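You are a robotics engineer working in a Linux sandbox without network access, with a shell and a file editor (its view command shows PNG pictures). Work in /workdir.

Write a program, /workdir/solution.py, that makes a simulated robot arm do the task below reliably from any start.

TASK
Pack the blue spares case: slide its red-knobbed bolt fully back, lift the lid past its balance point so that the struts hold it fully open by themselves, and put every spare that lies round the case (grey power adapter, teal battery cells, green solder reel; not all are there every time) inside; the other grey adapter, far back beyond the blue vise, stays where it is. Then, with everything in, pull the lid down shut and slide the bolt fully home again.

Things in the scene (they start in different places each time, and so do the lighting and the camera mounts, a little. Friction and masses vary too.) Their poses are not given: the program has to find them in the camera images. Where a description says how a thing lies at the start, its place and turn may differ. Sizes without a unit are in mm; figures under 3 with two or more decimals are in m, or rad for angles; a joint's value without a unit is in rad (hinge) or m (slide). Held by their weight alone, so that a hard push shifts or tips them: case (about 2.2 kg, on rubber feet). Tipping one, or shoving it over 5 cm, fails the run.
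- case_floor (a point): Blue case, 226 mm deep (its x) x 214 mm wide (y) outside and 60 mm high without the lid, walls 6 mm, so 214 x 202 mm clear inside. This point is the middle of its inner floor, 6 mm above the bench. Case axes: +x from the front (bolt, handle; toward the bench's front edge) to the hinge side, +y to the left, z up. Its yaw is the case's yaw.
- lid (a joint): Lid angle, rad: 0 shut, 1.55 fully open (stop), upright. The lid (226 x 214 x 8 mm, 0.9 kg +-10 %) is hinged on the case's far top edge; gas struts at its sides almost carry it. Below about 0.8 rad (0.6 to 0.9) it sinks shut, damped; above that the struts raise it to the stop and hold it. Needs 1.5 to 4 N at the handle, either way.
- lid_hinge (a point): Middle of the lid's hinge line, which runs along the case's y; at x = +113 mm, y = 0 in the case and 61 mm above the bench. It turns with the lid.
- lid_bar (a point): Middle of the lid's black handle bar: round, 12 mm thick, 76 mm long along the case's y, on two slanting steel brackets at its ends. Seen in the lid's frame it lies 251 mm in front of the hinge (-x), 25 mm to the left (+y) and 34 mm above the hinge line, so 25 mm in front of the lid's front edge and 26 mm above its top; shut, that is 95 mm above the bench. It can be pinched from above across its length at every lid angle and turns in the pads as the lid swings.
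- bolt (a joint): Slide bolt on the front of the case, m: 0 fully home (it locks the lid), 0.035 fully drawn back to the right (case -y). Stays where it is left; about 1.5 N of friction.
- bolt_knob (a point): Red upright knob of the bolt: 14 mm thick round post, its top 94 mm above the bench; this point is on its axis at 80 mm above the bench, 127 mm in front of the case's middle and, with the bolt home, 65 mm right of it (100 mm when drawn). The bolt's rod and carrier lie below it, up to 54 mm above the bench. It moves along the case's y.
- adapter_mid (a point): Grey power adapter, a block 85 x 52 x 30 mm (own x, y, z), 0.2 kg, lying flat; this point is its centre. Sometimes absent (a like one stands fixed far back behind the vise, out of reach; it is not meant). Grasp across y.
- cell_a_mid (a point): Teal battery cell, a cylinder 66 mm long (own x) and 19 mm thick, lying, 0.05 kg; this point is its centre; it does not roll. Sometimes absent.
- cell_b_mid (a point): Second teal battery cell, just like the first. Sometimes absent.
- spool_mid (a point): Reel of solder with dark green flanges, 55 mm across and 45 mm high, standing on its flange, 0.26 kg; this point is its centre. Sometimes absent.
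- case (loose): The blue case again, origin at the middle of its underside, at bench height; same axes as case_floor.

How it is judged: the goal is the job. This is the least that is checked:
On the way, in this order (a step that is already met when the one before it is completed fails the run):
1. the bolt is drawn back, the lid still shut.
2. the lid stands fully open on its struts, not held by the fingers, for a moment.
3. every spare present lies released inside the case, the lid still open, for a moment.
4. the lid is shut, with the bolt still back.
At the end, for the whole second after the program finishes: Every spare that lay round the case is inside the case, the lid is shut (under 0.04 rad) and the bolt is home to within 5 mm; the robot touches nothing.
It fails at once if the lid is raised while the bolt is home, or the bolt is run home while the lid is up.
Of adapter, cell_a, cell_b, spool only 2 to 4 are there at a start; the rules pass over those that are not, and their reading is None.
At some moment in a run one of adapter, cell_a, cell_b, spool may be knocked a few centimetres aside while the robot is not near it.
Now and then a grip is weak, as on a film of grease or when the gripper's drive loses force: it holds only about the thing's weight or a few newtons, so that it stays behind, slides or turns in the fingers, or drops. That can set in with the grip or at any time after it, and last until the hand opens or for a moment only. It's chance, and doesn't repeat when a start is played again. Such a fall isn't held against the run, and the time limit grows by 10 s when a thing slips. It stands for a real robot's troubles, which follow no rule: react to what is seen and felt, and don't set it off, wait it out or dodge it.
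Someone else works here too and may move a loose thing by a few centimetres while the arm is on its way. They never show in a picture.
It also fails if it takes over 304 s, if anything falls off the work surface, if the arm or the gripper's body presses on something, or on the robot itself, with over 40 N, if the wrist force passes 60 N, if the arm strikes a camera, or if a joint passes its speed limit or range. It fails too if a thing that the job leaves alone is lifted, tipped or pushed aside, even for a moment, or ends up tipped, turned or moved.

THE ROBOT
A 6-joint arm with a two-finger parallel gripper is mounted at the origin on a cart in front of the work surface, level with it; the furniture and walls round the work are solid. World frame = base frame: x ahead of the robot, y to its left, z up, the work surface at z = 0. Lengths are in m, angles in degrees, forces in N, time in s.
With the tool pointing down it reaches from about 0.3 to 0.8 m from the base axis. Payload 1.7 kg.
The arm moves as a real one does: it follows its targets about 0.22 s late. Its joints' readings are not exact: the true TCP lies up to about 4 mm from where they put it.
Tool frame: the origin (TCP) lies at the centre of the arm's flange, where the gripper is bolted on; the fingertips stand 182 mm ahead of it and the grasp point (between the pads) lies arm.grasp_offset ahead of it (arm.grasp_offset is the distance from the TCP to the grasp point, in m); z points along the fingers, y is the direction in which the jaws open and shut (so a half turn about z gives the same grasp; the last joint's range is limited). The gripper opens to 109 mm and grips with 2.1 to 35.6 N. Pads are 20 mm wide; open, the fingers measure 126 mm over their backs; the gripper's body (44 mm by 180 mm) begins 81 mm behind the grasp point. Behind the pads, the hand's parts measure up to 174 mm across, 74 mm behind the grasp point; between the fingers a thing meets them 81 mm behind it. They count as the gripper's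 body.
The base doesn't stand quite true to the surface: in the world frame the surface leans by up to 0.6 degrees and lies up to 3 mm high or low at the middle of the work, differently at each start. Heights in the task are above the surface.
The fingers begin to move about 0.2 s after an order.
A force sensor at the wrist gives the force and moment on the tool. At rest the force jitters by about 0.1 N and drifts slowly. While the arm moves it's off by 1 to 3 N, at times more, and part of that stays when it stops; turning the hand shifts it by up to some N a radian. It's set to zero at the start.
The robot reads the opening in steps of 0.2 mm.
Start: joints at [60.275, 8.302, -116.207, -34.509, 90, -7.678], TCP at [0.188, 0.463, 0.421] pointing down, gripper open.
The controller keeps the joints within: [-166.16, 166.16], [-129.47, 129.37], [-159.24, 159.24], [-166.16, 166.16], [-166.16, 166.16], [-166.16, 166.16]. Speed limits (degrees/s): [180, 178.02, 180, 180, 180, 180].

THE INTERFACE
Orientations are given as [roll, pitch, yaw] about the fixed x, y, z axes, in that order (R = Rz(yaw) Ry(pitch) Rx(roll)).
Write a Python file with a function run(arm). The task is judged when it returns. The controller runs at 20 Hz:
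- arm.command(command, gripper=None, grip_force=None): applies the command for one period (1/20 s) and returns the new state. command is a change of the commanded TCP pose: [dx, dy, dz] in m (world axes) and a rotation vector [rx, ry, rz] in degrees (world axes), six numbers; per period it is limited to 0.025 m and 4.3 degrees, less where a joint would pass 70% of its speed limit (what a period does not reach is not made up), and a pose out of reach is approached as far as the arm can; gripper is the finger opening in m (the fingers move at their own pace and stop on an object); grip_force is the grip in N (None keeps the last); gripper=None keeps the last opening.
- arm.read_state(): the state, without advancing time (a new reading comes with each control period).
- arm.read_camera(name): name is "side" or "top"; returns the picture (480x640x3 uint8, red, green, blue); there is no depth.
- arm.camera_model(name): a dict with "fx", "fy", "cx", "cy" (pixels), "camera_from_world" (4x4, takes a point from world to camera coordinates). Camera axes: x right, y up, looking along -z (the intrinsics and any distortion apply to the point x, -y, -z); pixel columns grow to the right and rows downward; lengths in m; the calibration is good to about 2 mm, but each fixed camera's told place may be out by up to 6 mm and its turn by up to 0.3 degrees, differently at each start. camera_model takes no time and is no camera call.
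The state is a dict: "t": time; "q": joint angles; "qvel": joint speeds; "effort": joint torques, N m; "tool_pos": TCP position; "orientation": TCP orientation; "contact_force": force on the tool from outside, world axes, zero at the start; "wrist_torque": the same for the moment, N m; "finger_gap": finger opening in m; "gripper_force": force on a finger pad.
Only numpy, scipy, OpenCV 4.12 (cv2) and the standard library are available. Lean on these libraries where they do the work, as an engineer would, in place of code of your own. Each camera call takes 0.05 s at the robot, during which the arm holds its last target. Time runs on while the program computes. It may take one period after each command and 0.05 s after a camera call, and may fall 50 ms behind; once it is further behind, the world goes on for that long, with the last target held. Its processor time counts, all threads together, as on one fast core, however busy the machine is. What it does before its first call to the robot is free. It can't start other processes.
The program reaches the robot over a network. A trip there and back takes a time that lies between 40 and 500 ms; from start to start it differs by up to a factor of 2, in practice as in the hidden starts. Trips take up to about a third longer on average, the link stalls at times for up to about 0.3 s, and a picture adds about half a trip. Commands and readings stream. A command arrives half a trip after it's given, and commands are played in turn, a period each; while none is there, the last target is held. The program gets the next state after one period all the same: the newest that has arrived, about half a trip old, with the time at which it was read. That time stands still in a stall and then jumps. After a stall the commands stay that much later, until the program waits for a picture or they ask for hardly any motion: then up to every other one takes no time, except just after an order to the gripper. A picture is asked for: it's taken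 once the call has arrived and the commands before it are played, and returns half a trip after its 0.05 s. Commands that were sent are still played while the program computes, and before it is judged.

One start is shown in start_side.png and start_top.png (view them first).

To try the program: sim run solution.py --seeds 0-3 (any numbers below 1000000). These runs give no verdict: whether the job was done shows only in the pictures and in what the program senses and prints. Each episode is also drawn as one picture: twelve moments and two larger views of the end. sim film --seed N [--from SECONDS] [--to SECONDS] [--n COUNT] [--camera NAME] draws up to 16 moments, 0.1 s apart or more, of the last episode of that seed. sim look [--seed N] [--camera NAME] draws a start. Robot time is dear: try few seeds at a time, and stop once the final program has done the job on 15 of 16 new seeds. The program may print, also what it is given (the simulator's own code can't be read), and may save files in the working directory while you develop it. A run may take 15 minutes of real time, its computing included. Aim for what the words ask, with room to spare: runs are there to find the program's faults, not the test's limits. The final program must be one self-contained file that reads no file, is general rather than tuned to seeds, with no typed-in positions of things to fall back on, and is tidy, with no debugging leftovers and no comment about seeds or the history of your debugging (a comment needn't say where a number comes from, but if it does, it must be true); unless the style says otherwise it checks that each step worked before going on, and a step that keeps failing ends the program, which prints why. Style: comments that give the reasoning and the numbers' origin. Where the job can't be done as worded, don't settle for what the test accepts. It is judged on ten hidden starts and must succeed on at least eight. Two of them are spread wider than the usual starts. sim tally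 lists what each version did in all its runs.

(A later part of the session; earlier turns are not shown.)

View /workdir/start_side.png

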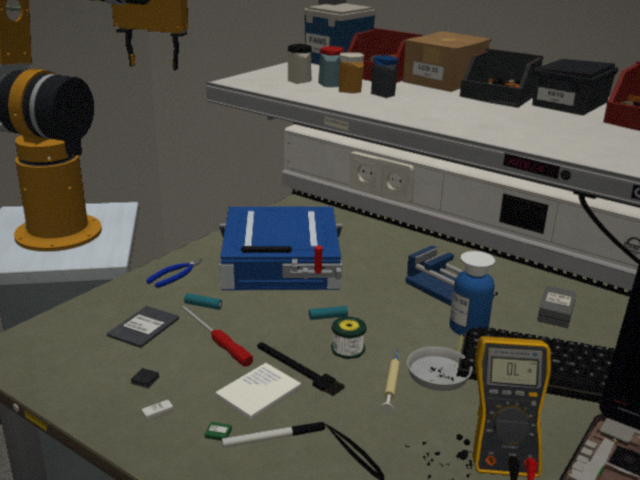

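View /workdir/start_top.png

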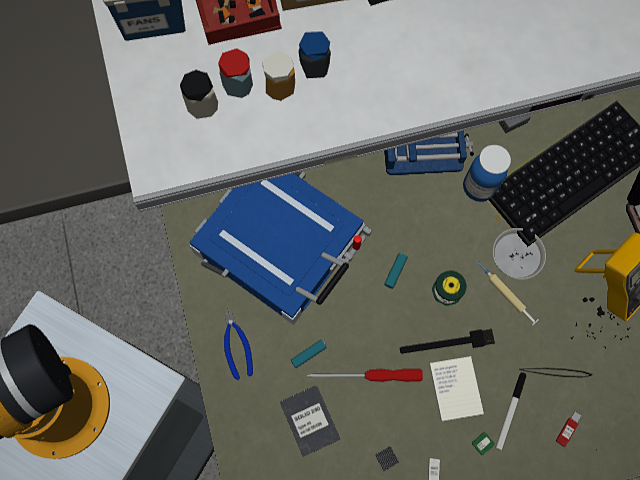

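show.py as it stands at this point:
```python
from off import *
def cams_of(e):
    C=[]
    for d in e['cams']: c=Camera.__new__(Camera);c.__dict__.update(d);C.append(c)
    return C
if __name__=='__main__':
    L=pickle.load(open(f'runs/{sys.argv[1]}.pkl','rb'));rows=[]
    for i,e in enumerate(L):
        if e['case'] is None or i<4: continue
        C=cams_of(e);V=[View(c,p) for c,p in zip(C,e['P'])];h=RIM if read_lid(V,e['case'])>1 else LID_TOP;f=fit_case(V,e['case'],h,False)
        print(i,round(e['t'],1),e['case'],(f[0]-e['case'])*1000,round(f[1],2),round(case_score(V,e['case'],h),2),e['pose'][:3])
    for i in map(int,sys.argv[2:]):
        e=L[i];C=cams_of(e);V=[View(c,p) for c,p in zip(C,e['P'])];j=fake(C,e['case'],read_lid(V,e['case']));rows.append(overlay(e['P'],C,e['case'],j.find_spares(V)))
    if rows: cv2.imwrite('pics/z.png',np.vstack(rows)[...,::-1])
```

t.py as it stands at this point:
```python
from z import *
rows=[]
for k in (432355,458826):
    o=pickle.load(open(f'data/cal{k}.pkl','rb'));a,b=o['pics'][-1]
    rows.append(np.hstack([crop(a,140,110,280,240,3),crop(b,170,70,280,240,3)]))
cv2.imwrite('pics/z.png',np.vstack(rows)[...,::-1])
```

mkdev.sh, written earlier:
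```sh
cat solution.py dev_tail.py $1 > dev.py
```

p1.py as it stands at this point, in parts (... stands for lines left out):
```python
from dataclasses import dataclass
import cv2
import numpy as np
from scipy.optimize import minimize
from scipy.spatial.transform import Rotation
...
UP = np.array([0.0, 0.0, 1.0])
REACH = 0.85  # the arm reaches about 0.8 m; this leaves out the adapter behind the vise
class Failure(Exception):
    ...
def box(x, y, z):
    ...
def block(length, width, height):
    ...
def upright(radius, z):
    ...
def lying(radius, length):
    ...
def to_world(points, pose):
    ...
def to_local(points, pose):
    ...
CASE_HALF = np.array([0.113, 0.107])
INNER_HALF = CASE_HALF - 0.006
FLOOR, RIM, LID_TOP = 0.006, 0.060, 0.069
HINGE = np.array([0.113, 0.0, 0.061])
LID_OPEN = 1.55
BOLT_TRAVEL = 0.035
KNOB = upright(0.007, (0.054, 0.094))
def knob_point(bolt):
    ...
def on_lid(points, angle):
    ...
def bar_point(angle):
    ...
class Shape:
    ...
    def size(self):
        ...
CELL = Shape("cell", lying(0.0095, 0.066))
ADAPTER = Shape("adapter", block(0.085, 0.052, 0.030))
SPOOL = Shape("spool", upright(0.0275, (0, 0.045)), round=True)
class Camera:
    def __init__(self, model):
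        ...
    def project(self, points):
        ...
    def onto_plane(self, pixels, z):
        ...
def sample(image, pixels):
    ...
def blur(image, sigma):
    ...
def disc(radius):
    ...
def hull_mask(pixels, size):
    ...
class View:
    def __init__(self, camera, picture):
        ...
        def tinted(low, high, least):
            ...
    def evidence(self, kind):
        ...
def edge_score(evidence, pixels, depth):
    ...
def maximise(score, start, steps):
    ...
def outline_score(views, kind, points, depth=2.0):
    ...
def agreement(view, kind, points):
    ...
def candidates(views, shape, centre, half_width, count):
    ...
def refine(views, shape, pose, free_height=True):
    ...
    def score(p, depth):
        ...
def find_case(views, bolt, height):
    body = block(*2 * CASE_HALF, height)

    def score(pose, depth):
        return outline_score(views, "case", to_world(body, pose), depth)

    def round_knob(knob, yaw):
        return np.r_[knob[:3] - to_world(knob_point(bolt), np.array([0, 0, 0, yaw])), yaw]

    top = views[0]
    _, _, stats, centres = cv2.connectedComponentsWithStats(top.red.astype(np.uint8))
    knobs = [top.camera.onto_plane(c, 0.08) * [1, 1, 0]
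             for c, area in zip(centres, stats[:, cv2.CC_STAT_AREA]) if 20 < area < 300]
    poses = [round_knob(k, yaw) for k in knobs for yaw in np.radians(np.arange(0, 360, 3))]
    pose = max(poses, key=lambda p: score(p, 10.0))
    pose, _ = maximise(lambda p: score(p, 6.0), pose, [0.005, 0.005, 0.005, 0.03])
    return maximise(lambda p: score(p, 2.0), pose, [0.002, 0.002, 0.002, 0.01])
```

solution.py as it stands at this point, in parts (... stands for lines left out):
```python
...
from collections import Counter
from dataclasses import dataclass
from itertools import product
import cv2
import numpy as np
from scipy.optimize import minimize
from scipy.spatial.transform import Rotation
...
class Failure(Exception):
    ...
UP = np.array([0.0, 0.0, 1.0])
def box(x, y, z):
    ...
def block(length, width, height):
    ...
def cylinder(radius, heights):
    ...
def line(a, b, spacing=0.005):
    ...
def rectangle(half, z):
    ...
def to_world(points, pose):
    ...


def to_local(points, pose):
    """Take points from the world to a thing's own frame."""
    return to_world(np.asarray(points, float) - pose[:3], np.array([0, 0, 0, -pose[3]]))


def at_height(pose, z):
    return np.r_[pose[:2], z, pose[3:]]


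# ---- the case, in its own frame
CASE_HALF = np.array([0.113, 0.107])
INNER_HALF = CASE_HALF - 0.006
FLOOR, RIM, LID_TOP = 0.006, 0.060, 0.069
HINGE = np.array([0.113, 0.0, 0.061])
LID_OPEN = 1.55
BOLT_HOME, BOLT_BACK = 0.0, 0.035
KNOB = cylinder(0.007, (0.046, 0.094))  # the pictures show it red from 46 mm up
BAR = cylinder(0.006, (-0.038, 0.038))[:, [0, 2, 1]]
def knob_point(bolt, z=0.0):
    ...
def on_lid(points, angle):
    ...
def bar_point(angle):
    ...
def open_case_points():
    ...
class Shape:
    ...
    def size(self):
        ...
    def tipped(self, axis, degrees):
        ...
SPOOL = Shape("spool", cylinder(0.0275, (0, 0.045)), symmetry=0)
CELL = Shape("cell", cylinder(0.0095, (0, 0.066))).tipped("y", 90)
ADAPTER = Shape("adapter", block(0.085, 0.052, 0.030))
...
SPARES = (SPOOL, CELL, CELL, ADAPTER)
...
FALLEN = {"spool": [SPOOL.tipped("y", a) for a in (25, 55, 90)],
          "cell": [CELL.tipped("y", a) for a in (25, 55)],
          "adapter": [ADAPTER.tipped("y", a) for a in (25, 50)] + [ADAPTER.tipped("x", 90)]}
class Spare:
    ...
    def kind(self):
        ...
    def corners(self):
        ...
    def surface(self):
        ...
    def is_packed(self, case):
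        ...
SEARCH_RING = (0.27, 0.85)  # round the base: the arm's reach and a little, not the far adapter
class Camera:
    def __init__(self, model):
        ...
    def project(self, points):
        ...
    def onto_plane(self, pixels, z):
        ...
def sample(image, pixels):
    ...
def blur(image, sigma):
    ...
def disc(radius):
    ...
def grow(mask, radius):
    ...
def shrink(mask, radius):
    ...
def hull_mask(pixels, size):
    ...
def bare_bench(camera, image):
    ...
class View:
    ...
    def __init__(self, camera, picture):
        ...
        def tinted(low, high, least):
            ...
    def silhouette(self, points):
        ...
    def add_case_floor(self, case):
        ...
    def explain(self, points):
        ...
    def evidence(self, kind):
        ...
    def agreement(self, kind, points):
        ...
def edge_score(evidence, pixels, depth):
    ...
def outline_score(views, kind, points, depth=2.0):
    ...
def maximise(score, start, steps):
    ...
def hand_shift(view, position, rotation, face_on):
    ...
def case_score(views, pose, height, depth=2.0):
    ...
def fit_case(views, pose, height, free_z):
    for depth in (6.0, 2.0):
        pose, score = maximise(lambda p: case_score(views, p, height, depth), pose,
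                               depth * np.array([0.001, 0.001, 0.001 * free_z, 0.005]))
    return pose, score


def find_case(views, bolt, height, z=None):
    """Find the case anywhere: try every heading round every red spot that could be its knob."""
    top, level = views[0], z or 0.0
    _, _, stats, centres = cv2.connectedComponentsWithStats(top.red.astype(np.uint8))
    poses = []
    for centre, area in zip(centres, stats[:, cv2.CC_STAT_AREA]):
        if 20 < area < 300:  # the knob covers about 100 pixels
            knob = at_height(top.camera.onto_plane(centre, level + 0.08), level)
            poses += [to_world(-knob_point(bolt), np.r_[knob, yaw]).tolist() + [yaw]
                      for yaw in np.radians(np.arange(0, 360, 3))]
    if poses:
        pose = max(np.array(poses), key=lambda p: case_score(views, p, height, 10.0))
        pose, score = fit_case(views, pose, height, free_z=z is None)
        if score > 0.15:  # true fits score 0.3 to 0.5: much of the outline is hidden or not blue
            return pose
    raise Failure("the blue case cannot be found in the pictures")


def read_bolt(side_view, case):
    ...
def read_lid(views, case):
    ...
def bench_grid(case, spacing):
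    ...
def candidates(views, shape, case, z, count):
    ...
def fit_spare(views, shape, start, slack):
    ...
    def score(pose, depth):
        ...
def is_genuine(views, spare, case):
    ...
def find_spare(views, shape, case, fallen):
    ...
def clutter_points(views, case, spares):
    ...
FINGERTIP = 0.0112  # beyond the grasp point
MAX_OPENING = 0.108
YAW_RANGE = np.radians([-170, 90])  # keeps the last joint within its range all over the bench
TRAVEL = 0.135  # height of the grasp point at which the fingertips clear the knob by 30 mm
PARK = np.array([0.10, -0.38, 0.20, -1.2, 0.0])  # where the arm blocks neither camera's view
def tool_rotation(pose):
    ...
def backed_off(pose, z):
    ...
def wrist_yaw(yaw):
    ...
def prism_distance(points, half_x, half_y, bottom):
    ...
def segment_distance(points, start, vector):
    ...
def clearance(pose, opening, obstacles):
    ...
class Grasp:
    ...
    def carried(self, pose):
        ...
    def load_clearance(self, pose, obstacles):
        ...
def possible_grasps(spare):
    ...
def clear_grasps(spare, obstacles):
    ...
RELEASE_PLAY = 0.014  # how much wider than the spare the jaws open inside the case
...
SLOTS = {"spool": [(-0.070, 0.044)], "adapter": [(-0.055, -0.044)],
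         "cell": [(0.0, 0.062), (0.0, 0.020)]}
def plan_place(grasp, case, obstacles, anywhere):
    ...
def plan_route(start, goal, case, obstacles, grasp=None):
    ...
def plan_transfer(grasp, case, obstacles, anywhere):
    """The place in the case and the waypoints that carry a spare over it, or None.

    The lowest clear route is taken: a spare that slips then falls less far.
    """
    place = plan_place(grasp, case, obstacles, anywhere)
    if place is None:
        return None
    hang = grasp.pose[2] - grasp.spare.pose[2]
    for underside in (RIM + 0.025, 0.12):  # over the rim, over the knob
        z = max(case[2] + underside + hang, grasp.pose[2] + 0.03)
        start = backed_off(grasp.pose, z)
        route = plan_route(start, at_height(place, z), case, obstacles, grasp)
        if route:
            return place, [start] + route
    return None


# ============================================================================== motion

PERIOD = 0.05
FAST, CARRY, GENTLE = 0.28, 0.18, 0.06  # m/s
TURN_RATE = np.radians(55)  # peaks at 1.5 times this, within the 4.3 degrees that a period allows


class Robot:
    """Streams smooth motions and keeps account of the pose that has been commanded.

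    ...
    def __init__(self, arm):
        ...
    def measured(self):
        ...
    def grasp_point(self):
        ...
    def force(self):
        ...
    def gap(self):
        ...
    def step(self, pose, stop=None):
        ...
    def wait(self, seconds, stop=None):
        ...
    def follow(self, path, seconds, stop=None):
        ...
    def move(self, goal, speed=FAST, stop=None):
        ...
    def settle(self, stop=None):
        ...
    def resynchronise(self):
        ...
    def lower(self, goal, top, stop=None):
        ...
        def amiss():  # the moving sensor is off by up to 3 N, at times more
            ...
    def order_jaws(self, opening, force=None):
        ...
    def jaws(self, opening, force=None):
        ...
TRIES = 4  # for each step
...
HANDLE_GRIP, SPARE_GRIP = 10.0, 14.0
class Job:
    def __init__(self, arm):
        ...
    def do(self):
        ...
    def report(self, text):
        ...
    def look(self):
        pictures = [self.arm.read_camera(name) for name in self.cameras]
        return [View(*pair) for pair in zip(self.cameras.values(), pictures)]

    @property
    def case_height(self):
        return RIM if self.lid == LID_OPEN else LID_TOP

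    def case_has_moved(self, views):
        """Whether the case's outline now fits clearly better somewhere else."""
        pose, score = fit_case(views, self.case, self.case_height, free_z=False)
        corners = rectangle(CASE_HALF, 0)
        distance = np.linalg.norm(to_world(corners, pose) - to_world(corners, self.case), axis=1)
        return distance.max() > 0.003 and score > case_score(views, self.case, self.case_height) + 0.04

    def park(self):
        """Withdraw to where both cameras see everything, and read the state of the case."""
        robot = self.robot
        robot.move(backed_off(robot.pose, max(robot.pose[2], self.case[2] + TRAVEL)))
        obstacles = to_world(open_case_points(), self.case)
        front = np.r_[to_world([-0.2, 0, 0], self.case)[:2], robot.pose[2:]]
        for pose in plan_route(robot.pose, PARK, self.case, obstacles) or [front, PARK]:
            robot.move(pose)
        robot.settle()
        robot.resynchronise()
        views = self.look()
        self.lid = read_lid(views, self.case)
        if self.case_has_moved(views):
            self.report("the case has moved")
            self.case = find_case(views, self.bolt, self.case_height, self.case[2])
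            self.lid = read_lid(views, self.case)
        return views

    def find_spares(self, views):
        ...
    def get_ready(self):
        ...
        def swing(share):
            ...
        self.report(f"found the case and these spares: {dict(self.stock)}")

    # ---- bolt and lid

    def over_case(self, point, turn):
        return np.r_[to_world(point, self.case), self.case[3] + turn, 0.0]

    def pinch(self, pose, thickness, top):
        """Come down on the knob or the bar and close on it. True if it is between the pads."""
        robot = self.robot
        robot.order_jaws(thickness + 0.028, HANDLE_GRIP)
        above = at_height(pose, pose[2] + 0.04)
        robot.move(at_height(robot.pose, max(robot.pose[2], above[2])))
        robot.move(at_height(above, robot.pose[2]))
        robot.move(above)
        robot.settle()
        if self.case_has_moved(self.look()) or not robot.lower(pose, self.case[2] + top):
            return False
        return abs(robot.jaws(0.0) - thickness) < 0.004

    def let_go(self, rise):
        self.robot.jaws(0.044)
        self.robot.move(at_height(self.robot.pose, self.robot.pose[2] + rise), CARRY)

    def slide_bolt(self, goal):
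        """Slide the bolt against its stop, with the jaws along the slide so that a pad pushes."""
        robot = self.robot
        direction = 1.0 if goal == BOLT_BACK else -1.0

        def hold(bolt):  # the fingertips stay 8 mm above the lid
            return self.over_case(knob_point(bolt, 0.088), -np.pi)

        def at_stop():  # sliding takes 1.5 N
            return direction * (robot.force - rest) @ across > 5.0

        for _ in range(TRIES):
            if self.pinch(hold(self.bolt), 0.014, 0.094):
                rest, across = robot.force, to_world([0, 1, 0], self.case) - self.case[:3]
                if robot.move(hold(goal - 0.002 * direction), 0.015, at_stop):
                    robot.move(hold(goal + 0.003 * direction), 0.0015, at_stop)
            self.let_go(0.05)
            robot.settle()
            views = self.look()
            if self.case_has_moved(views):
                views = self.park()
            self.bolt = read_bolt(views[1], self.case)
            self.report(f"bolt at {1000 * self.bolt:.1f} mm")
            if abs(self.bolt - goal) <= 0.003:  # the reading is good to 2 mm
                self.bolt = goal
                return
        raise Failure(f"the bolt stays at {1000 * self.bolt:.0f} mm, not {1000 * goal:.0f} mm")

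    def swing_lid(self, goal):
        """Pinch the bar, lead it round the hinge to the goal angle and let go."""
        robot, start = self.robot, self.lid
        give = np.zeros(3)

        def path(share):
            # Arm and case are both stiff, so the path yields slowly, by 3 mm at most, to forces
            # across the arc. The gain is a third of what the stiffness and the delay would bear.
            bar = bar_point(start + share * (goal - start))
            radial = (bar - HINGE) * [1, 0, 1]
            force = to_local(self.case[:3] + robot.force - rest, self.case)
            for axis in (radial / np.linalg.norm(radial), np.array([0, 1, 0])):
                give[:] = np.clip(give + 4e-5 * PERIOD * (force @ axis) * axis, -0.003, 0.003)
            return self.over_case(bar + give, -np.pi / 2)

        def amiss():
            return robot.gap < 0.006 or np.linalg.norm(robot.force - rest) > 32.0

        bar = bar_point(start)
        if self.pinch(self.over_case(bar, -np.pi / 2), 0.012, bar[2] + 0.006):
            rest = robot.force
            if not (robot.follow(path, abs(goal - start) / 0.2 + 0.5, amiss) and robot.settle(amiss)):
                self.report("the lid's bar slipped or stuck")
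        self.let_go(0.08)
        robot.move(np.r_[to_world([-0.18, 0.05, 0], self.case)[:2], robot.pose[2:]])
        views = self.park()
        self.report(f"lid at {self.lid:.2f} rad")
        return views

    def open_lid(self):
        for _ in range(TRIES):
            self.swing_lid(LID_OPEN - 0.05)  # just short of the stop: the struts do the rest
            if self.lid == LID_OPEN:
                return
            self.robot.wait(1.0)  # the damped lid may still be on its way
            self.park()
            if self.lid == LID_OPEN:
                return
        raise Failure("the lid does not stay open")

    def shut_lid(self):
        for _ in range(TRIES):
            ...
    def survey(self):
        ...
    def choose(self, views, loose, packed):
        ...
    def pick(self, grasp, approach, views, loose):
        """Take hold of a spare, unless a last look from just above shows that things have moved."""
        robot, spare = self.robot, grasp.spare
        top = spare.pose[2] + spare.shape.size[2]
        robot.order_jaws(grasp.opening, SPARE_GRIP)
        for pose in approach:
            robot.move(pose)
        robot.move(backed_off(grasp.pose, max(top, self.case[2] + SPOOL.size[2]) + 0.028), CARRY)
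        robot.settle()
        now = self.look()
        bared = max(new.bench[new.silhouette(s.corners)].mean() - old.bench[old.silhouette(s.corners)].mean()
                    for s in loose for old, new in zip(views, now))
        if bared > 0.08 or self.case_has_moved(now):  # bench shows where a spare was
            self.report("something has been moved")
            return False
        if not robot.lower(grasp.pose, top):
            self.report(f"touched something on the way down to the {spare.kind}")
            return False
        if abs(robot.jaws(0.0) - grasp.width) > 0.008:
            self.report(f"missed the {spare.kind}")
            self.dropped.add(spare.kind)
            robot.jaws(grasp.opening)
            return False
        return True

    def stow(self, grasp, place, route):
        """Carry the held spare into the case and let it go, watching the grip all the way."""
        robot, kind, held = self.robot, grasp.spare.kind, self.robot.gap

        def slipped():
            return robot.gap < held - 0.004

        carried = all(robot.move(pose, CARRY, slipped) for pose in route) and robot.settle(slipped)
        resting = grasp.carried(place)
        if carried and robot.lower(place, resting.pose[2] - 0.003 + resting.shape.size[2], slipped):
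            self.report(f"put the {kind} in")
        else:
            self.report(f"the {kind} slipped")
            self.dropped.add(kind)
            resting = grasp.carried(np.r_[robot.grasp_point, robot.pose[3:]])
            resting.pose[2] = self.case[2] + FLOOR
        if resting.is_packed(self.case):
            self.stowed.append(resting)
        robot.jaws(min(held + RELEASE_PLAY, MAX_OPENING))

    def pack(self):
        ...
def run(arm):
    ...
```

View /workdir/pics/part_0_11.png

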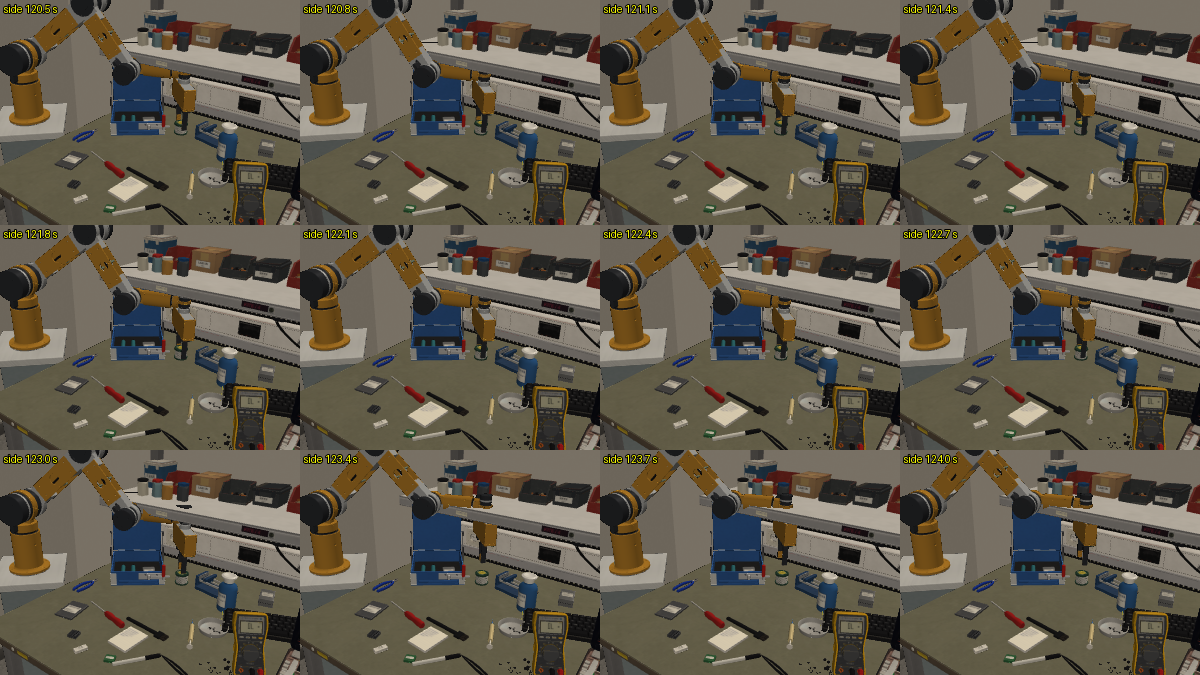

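```bash
cd /workdir; python3 - <<'E'
s=open('solution.py').read()
def rep(a,b):
    global s
    assert s.count(a)==1,a
    s=s.replace(a,b)
rep('''def find_case(views, bolt, height, z=None):
    """Find the case anywhere: try every heading round every red spot that could be its knob."""
    top, level = views[0], z or 0.0
''','''def find_case(views, bolt, height, last=None):
    """Find the case anywhere: try every heading round every red spot that could be its knob.

    If its last pose is given, that is tried too, and the bench's height is taken from it.
    """
    top = views[0]
    poses, level = ([], 0.0) if last is None else ([last], last[2])
''')
rep("    poses = []\n    for centre, area","    for centre, area")
rep("poses += [to_world(-knob_point(bolt), np.r_[knob, yaw]).tolist() + [yaw]","poses += [np.r_[to_world(-knob_point(bolt), np.r_[knob, yaw]), yaw]")
rep("pose = max(np.array(poses), key","pose = max(poses, key")
rep("free_z=z is None","free_z=last is None")
a=s.index('    def case_has_moved(');b=s.index('    def park(')
s=s[:a]+'''    def moved_case(self, views):
        """The case's new pose if it has clearly been moved, else None.

        This is for pictures in which the arm hides much of it, and fits wander by some 3 mm.
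        """
        pose, score = fit_case(views, self.case, self.case_height, free_z=False)
        corners = block(*2 * CASE_HALF, 0)
        shift = np.linalg.norm(to_world(corners, pose) - to_world(corners, self.case), axis=1).max()
        if shift > 0.005 and score > case_score(views, self.case, self.case_height) + 0.06:
            self.report("the case has been moved")
            return pose
        return None

    def update_case(self, pose):
        """Take a new pose for the case; what lies in it has moved along."""
        for spare in self.stowed:
            spare.pose = shifted_along(spare.pose, self.case, pose)
        self.case = pose

'''+s[b:]
rep('''        if self.case_has_moved(views):
            self.report("the case has moved")
            self.case = find_case(views, self.bolt, self.case_height, self.case[2])
            self.lid = read_lid(views, self.case)
        return views
''','''        self.update_case(find_case(views, self.bolt, self.case_height, self.case))
        self.lid = read_lid(views, self.case)  # more exactly, now that the case is placed anew
        return views
''')
rep('''def at_height(pose, z):''','''def shifted_along(pose, old, new):
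    """Where a pose goes that is carried along by a thing as that moves from old to new."""
    return np.r_[to_world(to_local(pose[:3], old), new), pose[3] + new[3] - old[3], pose[4:]]


def at_height(pose, z):''')
a=s.index('    def pinch(');b=s.index('    def let_go(')
s=s[:a]+'''    def reach_for(self, pose, thickness, top):
        """Bring the open fingers down round the knob or the bar, after a last look from above."""
        robot = self.robot
        robot.order_jaws(thickness + 0.028, HANDLE_GRIP)
        above = at_height(pose, pose[2] + 0.035)
        robot.move(at_height(robot.pose, max(robot.pose[2], above[2])))
        robot.move(at_height(above, robot.pose[2]))
        robot.move(above)
        robot.settle()
        return self.moved_case(self.look()) is None and robot.lower(pose, self.case[2] + top)

    def pinch(self, thickness):
        return abs(self.robot.jaws(0.0) - thickness) < 0.004

'''+s[b:]
a=s.index('        for _ in range(TRIES):\n            if self.pinch(hold');b=s.index('            self.bolt = read_bolt')
s=s[:a]+'''        for _ in range(TRIES):
            # The jaws close 2 mm along the way, so as not to press the bolt into the stop behind.
            held = self.reach_for(hold(self.bolt + 0.002 * direction), 0.014, 0.094)
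            rest, across = robot.force, to_world([0, 1, 0], self.case) - self.case[:3]
            held = held and self.pinch(0.014)
            if held and robot.move(hold(goal - 0.002 * direction), 0.015, at_stop):
                robot.move(hold(goal + 0.003 * direction), 0.0015, at_stop)
            self.let_go(0.05)
            robot.settle()
            views = self.look()
            if not held or self.moved_case(views) is not None:
                views = self.park()
'''+s[b:]
rep('''        robot, start = self.robot, self.lid
''','''        # On its stop the bar is taken 2 mm forward, so as not to press the lid into the stop.
        robot, start = self.robot, np.clip(self.lid, 0.0, LID_OPEN - 0.008)
''')
rep('''        if self.pinch(self.over_case(bar, -np.pi / 2), 0.012, bar[2] + 0.006):
            rest = robot.force
''','''        reached = self.reach_for(self.over_case(bar, -np.pi / 2), 0.012, bar[2] + 0.006)
        rest = robot.force
        if reached and self.pinch(0.012):
''')
rep("if bared > 0.08 or self.case_has_moved(now):  # bench shows where a spare was\n            self.report(\"something has been moved\")\n            return False\n",
"if bared > 0.08:  # bench shows where a spare was\n            self.report(\"a spare has been moved\")\n            return False\n        if self.moved_case(now) is not None:\n            return False\n")
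rep('''        resting = grasp.carried(place)
        if carried and''','''        moved = self.moved_case(self.look()) if carried else None
        if moved is not None:
            place = shifted_along(place, self.case, moved)
            self.update_case(moved)
            carried = robot.move(at_height(place, robot.pose[2]), CARRY, slipped)
        resting = grasp.carried(place)
        if carried and''')
rep("(RIM + 0.025, 0.12):  # over the rim, over the knob","(RIM + 0.032, 0.125):  # over the rim or the knob, even if it has slid down")
rep("FAST, CARRY, GENTLE = 0.28, 0.18, 0.06  # m/s","FAST, CARRY = 0.28, 0.18  # m/s")
open('solution.py','w').write(s)
E
cat > dev_drop.py <<'E'

_stow=Job.stow;_n=Counter();_rng=np.random.default_rng()
def stow(self,grasp,place,route):
    k=grasp.spare.kind;_n[k]+=1
    if _n[k]>1: return _stow(self,grasp,place,route)
    r=self.robot;old=r.step;lim=_rng.uniform(-.005,.04);done=[0]
    def st(pose,stop=None):
        l=to_local(pose[:3],self.case)
        if not done[0] and (abs(l[:2])-CASE_HALF).max()<lim+.02 and l[2]>.08:
            done[0]=1;print('      FORCED DROP',k,l.round(3));r.order_jaws(grasp.width+.012)
            for _ in range(3): old(pose)
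            r.order_jaws(0)
        return old(pose,stop)
    r.step=st
    try: _stow(self,grasp,place,route)
    finally: del r.step
Job.stow=stow
E
sh mkdev.sh dev_drop.py; time sim run dev.py --seeds 4,7,9
```

```text
seed 4: ran (199.35 s, 40.6 s of it while the program computed)
  peaks (forces smoothed over 0.04 s; joint_speed as a share of its limit): {'wrist_N': 9.68, 'joint_speed': 0.52}
  printed:
    id 432355
      11.3 s  found the case and these spares: {'spool': 1, 'cell': 2, 'adapter': 1}   [F 5 @5 gap 40.0]
      25.3 s  bolt at 34.5 mm   [F 10 @24 gap 44.1]
      47.9 s  lid at 1.55 rad   [F 13 @33 gap 44.1]
          look 8 loose [('spool', [-0.31, -0.04, -0.002], 0.045), ('cell', [-0.145, 0.163, -0.0], 0.019), ('cell', [-0.206, -0.059, -0.001], 0.019), ('adapter', [-0.221, 0.032, -0.002], 0.03)] in []
          -> cell tilt 0 w 0.019 room 0.01
          FORCED DROP cell [-0.106  0.136  0.108]
      60.8 s  the cell slipped   [F 3 @60 gap 10.2]
          look 10 loose [('spool', [-0.311, -0.04, -0.002], 0.045), ('cell', [-0.116, 0.138, 0.001], 0.019), ('cell', [-0.206, -0.059, -0.001], 0.019), ('adapter', [-0.221, 0.032, -0.002], 0.03)] in []
          -> cell tilt 12 w 0.019 room 0.01
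      85.5 s  put the cell in   [F 4 @64 gap 16.8]
          look 13 loose [('spool', [-0.311, -0.04, -0.003], 0.045), ('cell', [-0.116, 0.138, 0.001], 0.019), ('adapter', [-0.221, 0.032, -0.002], 0.03)] in [('cell', [-0.003, 0.064, 0.008])]
          -> adapter tilt 0 w 0.052 room 0.01
          FORCED DROP adapter [-0.171  0.009  0.111]
     103.2 s  the adapter slipped   [F 5 @102 gap 40.7]
          look 15 loose [('spool', [-0.311, -0.04, -0.003], 0.045), ('cell', [-0.116, 0.138, 0.001], 0.019), ('adapter', [-0.164, -0.021, -0.001], 0.03)] in [('cell', [-0.003, 0.064, 0.008])]
          -> adapter tilt 0 w 0.052 room 0.01
     127.7 s  put the adapter in   [F 5 @121 gap 52.0]
          look 18 loose [('spool', [-0.311, -0.04, -0.003], 0.045), ('cell', [-0.117, 0.138, 0.001], 0.019)] in [('cell', [-0.003, 0.064, 0.008]), ('adapter', [-0.053, -0.046, 0.005])]
          -> cell tilt 0 w 0.019 room 0.0089
     144.2 s  the cell slipped   [F 4 @137 gap 4.7]
          look 20 loose [('spool', [-0.311, -0.04, -0.003], 0.045), ('cell', [-0.117, 0.136, 0.001], 0.019)] in [('cell', [-0.003, 0.064, 0.008]), ('adapter', [-0.053, -0.046, 0.005])]
          -> cell tilt 12 w 0.019 room 0.01
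     166.5 s  put the cell in   [F 4 @147 gap 17.0]
          look 23 loose [('spool', [-0.31, -0.04, -0.003], 0.045)] in [('cell', [0.01, 0.011, 0.007]), ('cell', [-0.003, 0.064, 0.008]), ('adapter', [-0.053, -0.046, 0.005])]
     170.7 s  no clear way to take a spare   [F 4 @169 gap 31.1]
          look 24 loose [('spool', [-0.311, -0.04, -0.003], 0.045)] in [('cell', [0.011, 0.011, 0.007]), ('cell', [-0.003, 0.064, 0.008]), ('adapter', [-0.053, -0.046, 0.005])]
     176.3 s  no clear way to take a spare   [F 1 @176 gap 31.1]
          look 25 loose [('spool', [-0.311, -0.04, -0.003], 0.045)] in [('cell', [0.01, 0.011, 0.007]), ('cell', [-0.003, 0.064, 0.008]), ('adapter', [-0.053, -0.046, 0.005])]
     181.5 s  no clear way to take a spare   [F 1 @181 gap 31.1]
          look 26 loose [('spool', [-0.311, -0.04, -0.003], 0.045)] in [('cell', [0.011, 0.011, 0.007]), ('cell', [-0.003, 0.064, 0.008]), ('adapter', [-0.053, -0.046, 0.005])]
     186.5 s  no clear way to take a spare   [F 1 @186 gap 31.1]
          look 27 loose [('spool', [-0.311, -0.04, -0.003], 0.045)] in [('cell', [0.01, 0.011, 0.007]), ('cell', [-0.003, 0.064, 0.009]), ('adapter', [-0.053, -0.046, 0.005])]
     191.3 s  no clear way to take a spare   [F 1 @191 gap 31.1]
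     195.0 s  stopped: cannot get these into the case: spool   [F 1 @195 gap 31.1]
seed 7: ran (217.17 s, 19.33 s of it while the program computed)
  peaks (forces smoothed over 0.04 s; joint_speed as a share of its limit): {'wrist_N': 12.87, 'joint_speed': 0.39}; upsets: ['cell_a knocked at 36.3 s']
  printed:
    id 431764
      11.9 s  found the case and these spares: {'spool': 1, 'cell': 1, 'adapter': 1}   [F 5 @4 gap 40.0]
      25.8 s  bolt at 35.0 mm   [F 13 @24 gap 44.1]
      48.4 s  lid at 1.55 rad   [F 13 @38 gap 44.1]
          look 8 loose [('spool', [-0.154, 0.154, -0.002], 0.045), ('cell', [-0.209, 0.017, -0.002], 0.019), ('adapter', [-0.269, 0.034, -0.003], 0.03)] in []
          -> spool tilt 0 w 0.055 room 0.01
          FORCED DROP spool [-0.154  0.154  0.087]
      59.7 s  the spool slipped   [F 4 @59 gap 48.8]
          look 10 loose [('spool', [-0.167, 0.136, -0.002], 0.045), ('cell', [-0.209, 0.017, -0.002], 0.019), ('adapter', [-0.269, 0.034, -0.003], 0.03)] in []
          -> spool tilt 0 w 0.055 room 0.01
      81.2 s  put the spool in   [F 5 @74 gap 54.3]
          look 13 loose [('cell', [-0.209, 0.017, -0.002], 0.019), ('adapter', [-0.269, 0.034, -0.003], 0.03)] in [('spool', [-0.07, 0.044, 0.006])]
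          -> cell tilt 12 w 0.019 room 0.01
          FORCED DROP cell [-0.155  0.002  0.11 ]
      98.5 s  the cell slipped   [F 4 @84 gap 7.7]
          look 15 loose [('cell', [-0.163, -0.001, -0.002], 0.019), ('adapter', [-0.269, 0.034, -0.003], 0.03)] in [('spool', [-0.07, 0.044, 0.006])]
          -> adapter tilt 0 w 0.052 room 0.01
          FORCED DROP adapter [-0.17  -0.002  0.111]
     116.7 s  the adapter slipped   [F 4 @115 gap 38.1]
          look 17 loose [('cell', [-0.163, -0.001, -0.001], 0.019), ('adapter', [-0.195, 0.04, -0.003], 0.052)] in [('spool', [-0.07, 0.044, 0.006])]
          -> cell tilt 0 w 0.019 room 0.0032
     141.1 s  put the cell in   [F 4 @126 gap 17.0]
          look 20 loose [('adapter', [-0.195, 0.04, -0.003], 0.052)] in [('spool', [-0.07, 0.044, 0.006]), ('cell', [-0.001, 0.066, 0.007])]
          -> adapter tilt 0 w 0.03 room 0.01
     165.0 s  put the adapter in   [F 5 @159 gap 30.0]
     169.2 s  all 3 spares are in the case   [F 3 @168 gap 44.1]
     195.1 s  lid at 0.00 rad   [F 11 @190 gap 44.1]
     211.8 s  bolt at -0.0 mm   [F 12 @210 gap 44.1]
     215.2 s  done: the case is packed, shut and bolted   [F 3 @214 gap 44.1]
seed 9: ran (252.89 s, 26.6 s of it while the program computed)
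  peaks (forces smoothed over 0.04 s; joint_speed as a share of its limit): {'wrist_N': 17.61, 'joint_speed': 0.52}; upsets: ['case was moved 22 mm at 13.2 s', 'spool knocked at 45.7 s']
  printed:
    id 438866
      11.0 s  found the case and these spares: {'spool': 1, 'cell': 2, 'adapter': 1}   [F 6 @2 gap 40.0]
      13.7 s  the case has been moved   [F 4 @13 gap 42.0]
      19.1 s  bolt at 3.0 mm   [F 4 @18 gap 44.1]
      35.7 s  bolt at 36.5 mm   [F 11 @34 gap 44.1]
      58.1 s  lid at 1.55 rad   [F 13 @48 gap 44.1]
          look 11 loose [('spool', [-0.2, 0.11, -0.001], 0.045), ('cell', [-0.174, -0.012, -0.001], 0.019), ('cell', [-0.168, 0.139, -0.0], 0.019), ('adapter', [-0.252, -0.113, -0.003], 0.03)] in []
          -> cell tilt 0 w 0.019 room 0.01
          FORCED DROP cell [-0.13   0.007  0.108]
      70.6 s  the cell slipped   [F 3 @61 gap 10.2]
          look 13 loose [('spool', [-0.2, 0.11, -0.001], 0.045), ('cell', [-0.168, 0.138, -0.0], 0.019), ('cell', [-0.163, 0.059, -0.001], 0.019), ('adapter', [-0.252, -0.114, -0.003], 0.03)] in []
          -> cell tilt 0 w 0.019 room 0.01
      93.6 s  put the cell in   [F 5 @79 gap 17.0]
          look 16 loose [('spool', [-0.2, 0.11, -0.001], 0.045), ('cell', [-0.168, 0.138, -0.001], 0.019), ('adapter', [-0.252, -0.114, -0.003], 0.03)] in [('cell', [-0.002, 0.065, 0.007])]
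          -> adapter tilt 0 w 0.052 room 0.01
          FORCED DROP adapter [-0.155 -0.014  0.111]
     112.7 s  the adapter slipped   [F 6 @102 gap 40.7]
          look 18 loose [('spool', [-0.2, 0.11, -0.001], 0.045), ('cell', [-0.168, 0.139, -0.0], 0.019), ('adapter', [-0.174, -0.016, -0.002], 0.03)] in [('cell', [-0.002, 0.065, 0.008])]
          -> adapter tilt 0 w 0.052 room 0.01
     137.2 s  put the adapter in   [F 6 @130 gap 52.0]
          look 21 loose [('spool', [-0.2, 0.11, -0.001], 0.045), ('cell', [-0.168, 0.138, -0.0], 0.019)] in [('cell', [-0.002, 0.065, 0.008]), ('adapter', [-0.053, -0.045, 0.005])]
          -> cell tilt 0 w 0.066 room 0.0044
     160.8 s  put the cell in   [F 4 @140 gap 65.0]
          look 24 loose [('spool', [-0.2, 0.11, -0.001], 0.045)] in [('cell', [-0.002, 0.021, 0.007]), ('cell', [-0.002, 0.065, 0.008]), ('adapter', [-0.053, -0.048, 0.005])]
          -> spool tilt 0 w 0.055 room 0.01
          FORCED DROP spool [-0.127  0.073  0.118]
     179.1 s  the spool slipped   [F 4 @178 gap 48.8]
          look 26 loose [('spool', [-0.186, 0.077, -0.001], 0.045)] in [('cell', [-0.002, 0.021, 0.007]), ('cell', [-0.002, 0.065, 0.008]), ('adapter', [-0.052, -0.048, 0.005])]
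          -> spool tilt 0 w 0.055 room 0.01
     202.8 s  put the spool in   [F 5 @196 gap 53.9]
     206.7 s  all 4 spares are in the case   [F 3 @205 gap 67.9]
     232.9 s  lid at 0.01 rad   [F 18 @228 gap 44.1]
     247.8 s  bolt at 1.5 mm   [F 11 @246 gap 44.1]
     251.1 s  done: the case is packed, shut and bolted   [F 4 @249 gap 44.1]
seed 4 drawn, picture: /workdir/pics/film_28_4.png
seed 7 drawn, picture: /workdir/pics/film_28_7.png
seed 9 drawn, picture: /workdir/pics/film_28_9.png
3 run

real	4m3.627s
user	0m0.035s
sys	0m0.012s
```

```bash
cd /workdir; cat > t.py <<'E'
from show import *
L=pickle.load(open('runs/432355.pkl','rb'));rows=[]
for i in (20,23):
    e=L[i];C=cams_of(e);V=[View(c,p) for c,p in zip(C,e['P'])];case=e['case'];j=fake(C,case,LID_OPEN);sp=j.find_spares(V);cl=clutter_points(V,case,sp);rows.append(overlay(e['P'],C,case,sp,cl))
    print(case,np.degrees(case[3]))
    for s in sp:
        print(s.kind,to_local(s.pose[:3],case),np.degrees(s.pose[3]-case[3]))
        if s.is_packed(case): continue
        ob=np.vstack([to_world(open_case_points(),case),cl]+[t.surface() for t in sp if t is not s]);G=clear_grasps(s,ob)
        print('  ',len(G),Counter((round(np.degrees(g.pose[4])),plan_place(g,case,ob,False) is not None,plan_transfer(g,case,ob,False) is not None,plan_route(PARK,backed_off(g.pose,case[2]+TRAVEL),case,ob) is not None) for g in G))
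        if s.kind=='spool':
            g=[g for g in G if g.pose[4]==0][0]
            for k in range(4):
                yaw=case[3]-np.pi+k*np.pi/2;rest=np.r_[to_world([-.07,.044,.009],case),0];pose=np.r_[to_world(to_local(g.pose[:3],s.pose),rest),yaw,0];print('   ',k,g.load_clearance(pose,ob),clearance(pose,.069,ob))
cv2.imwrite('pics/z.png',np.vstack(rows)[...,::-1])
E
python3 t.py
```

View /workdir/pics/z.png

```text
[ 0.498  -0.135   0.0076  1.5282] 87.56193576930167
spool [-0.3105 -0.0402 -0.0026] -87.56193576930167
   270 Counter({(0, False, False, True): 45, (-12, False, False, True): 45, (12, False, False, True): 45, (-24, False, False, True): 45, (24, False, False, True): 30, (24, False, False, False): 15, (0, True, True, True): 9, (-12, True, True, True): 9, (12, True, True, True): 9, (-24, True, True, True): 9, (24, True, True, True): 6, (24, True, True, False): 3})
    0 0.008805326709551729 0.008499999999999994
    1 0.008805326709551729 -0.00887804878048783
    2 0.008805326709551722 0.008499999999999994
    3 0.008805326709551722 -0.008878048780487827
cell [-0.1174  0.1365  0.0007] -32.86668579422688
   42 Counter({(0, False, False, True): 6, (-12, False, False, True): 6, (-24, False, False, True): 6, (12, False, False, True): 6, (24, False, False, True): 6, (0, True, True, True): 6, (12, True, True, True): 3, (-12, True, True, True): 3})
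cell [-0.0005  0.061   0.0073] 0.9738764245564422
adapter [-0.0527 -0.0458  0.0055] 1.5000985725084572
[ 0.498  -0.1349  0.0076  1.5281] 87.55533804020033
spool [-0.3105 -0.0402 -0.0027] -87.55533804020033
   270 Counter({(0, False, False, True): 45, (-12, False, False, True): 45, (12, False, False, True): 45, (-24, False, False, True): 45, (24, False, False, True): 30, (24, False, False, False): 15, (0, True, True, True): 9, (-12, True, True, True): 9, (12, True, True, True): 9, (-24, True, True, True): 9, (24, True, True, True): 6, (24, True, True, False): 3})
    0 0.008870094043198485 0.00849999999999998
    1 0.008870094043198485 -0.008878048780487827
    2 0.008870094043198485 0.00849999999999998
    3 0.008870094043198478 -0.008878048780487813
cell [0.0104 0.0113 0.0072] 0.053640860026833666
cell [-0.0004  0.061   0.0073] 1.2023844113208204
adapter [-0.0525 -0.046   0.0053] 1.3471937291662692
```

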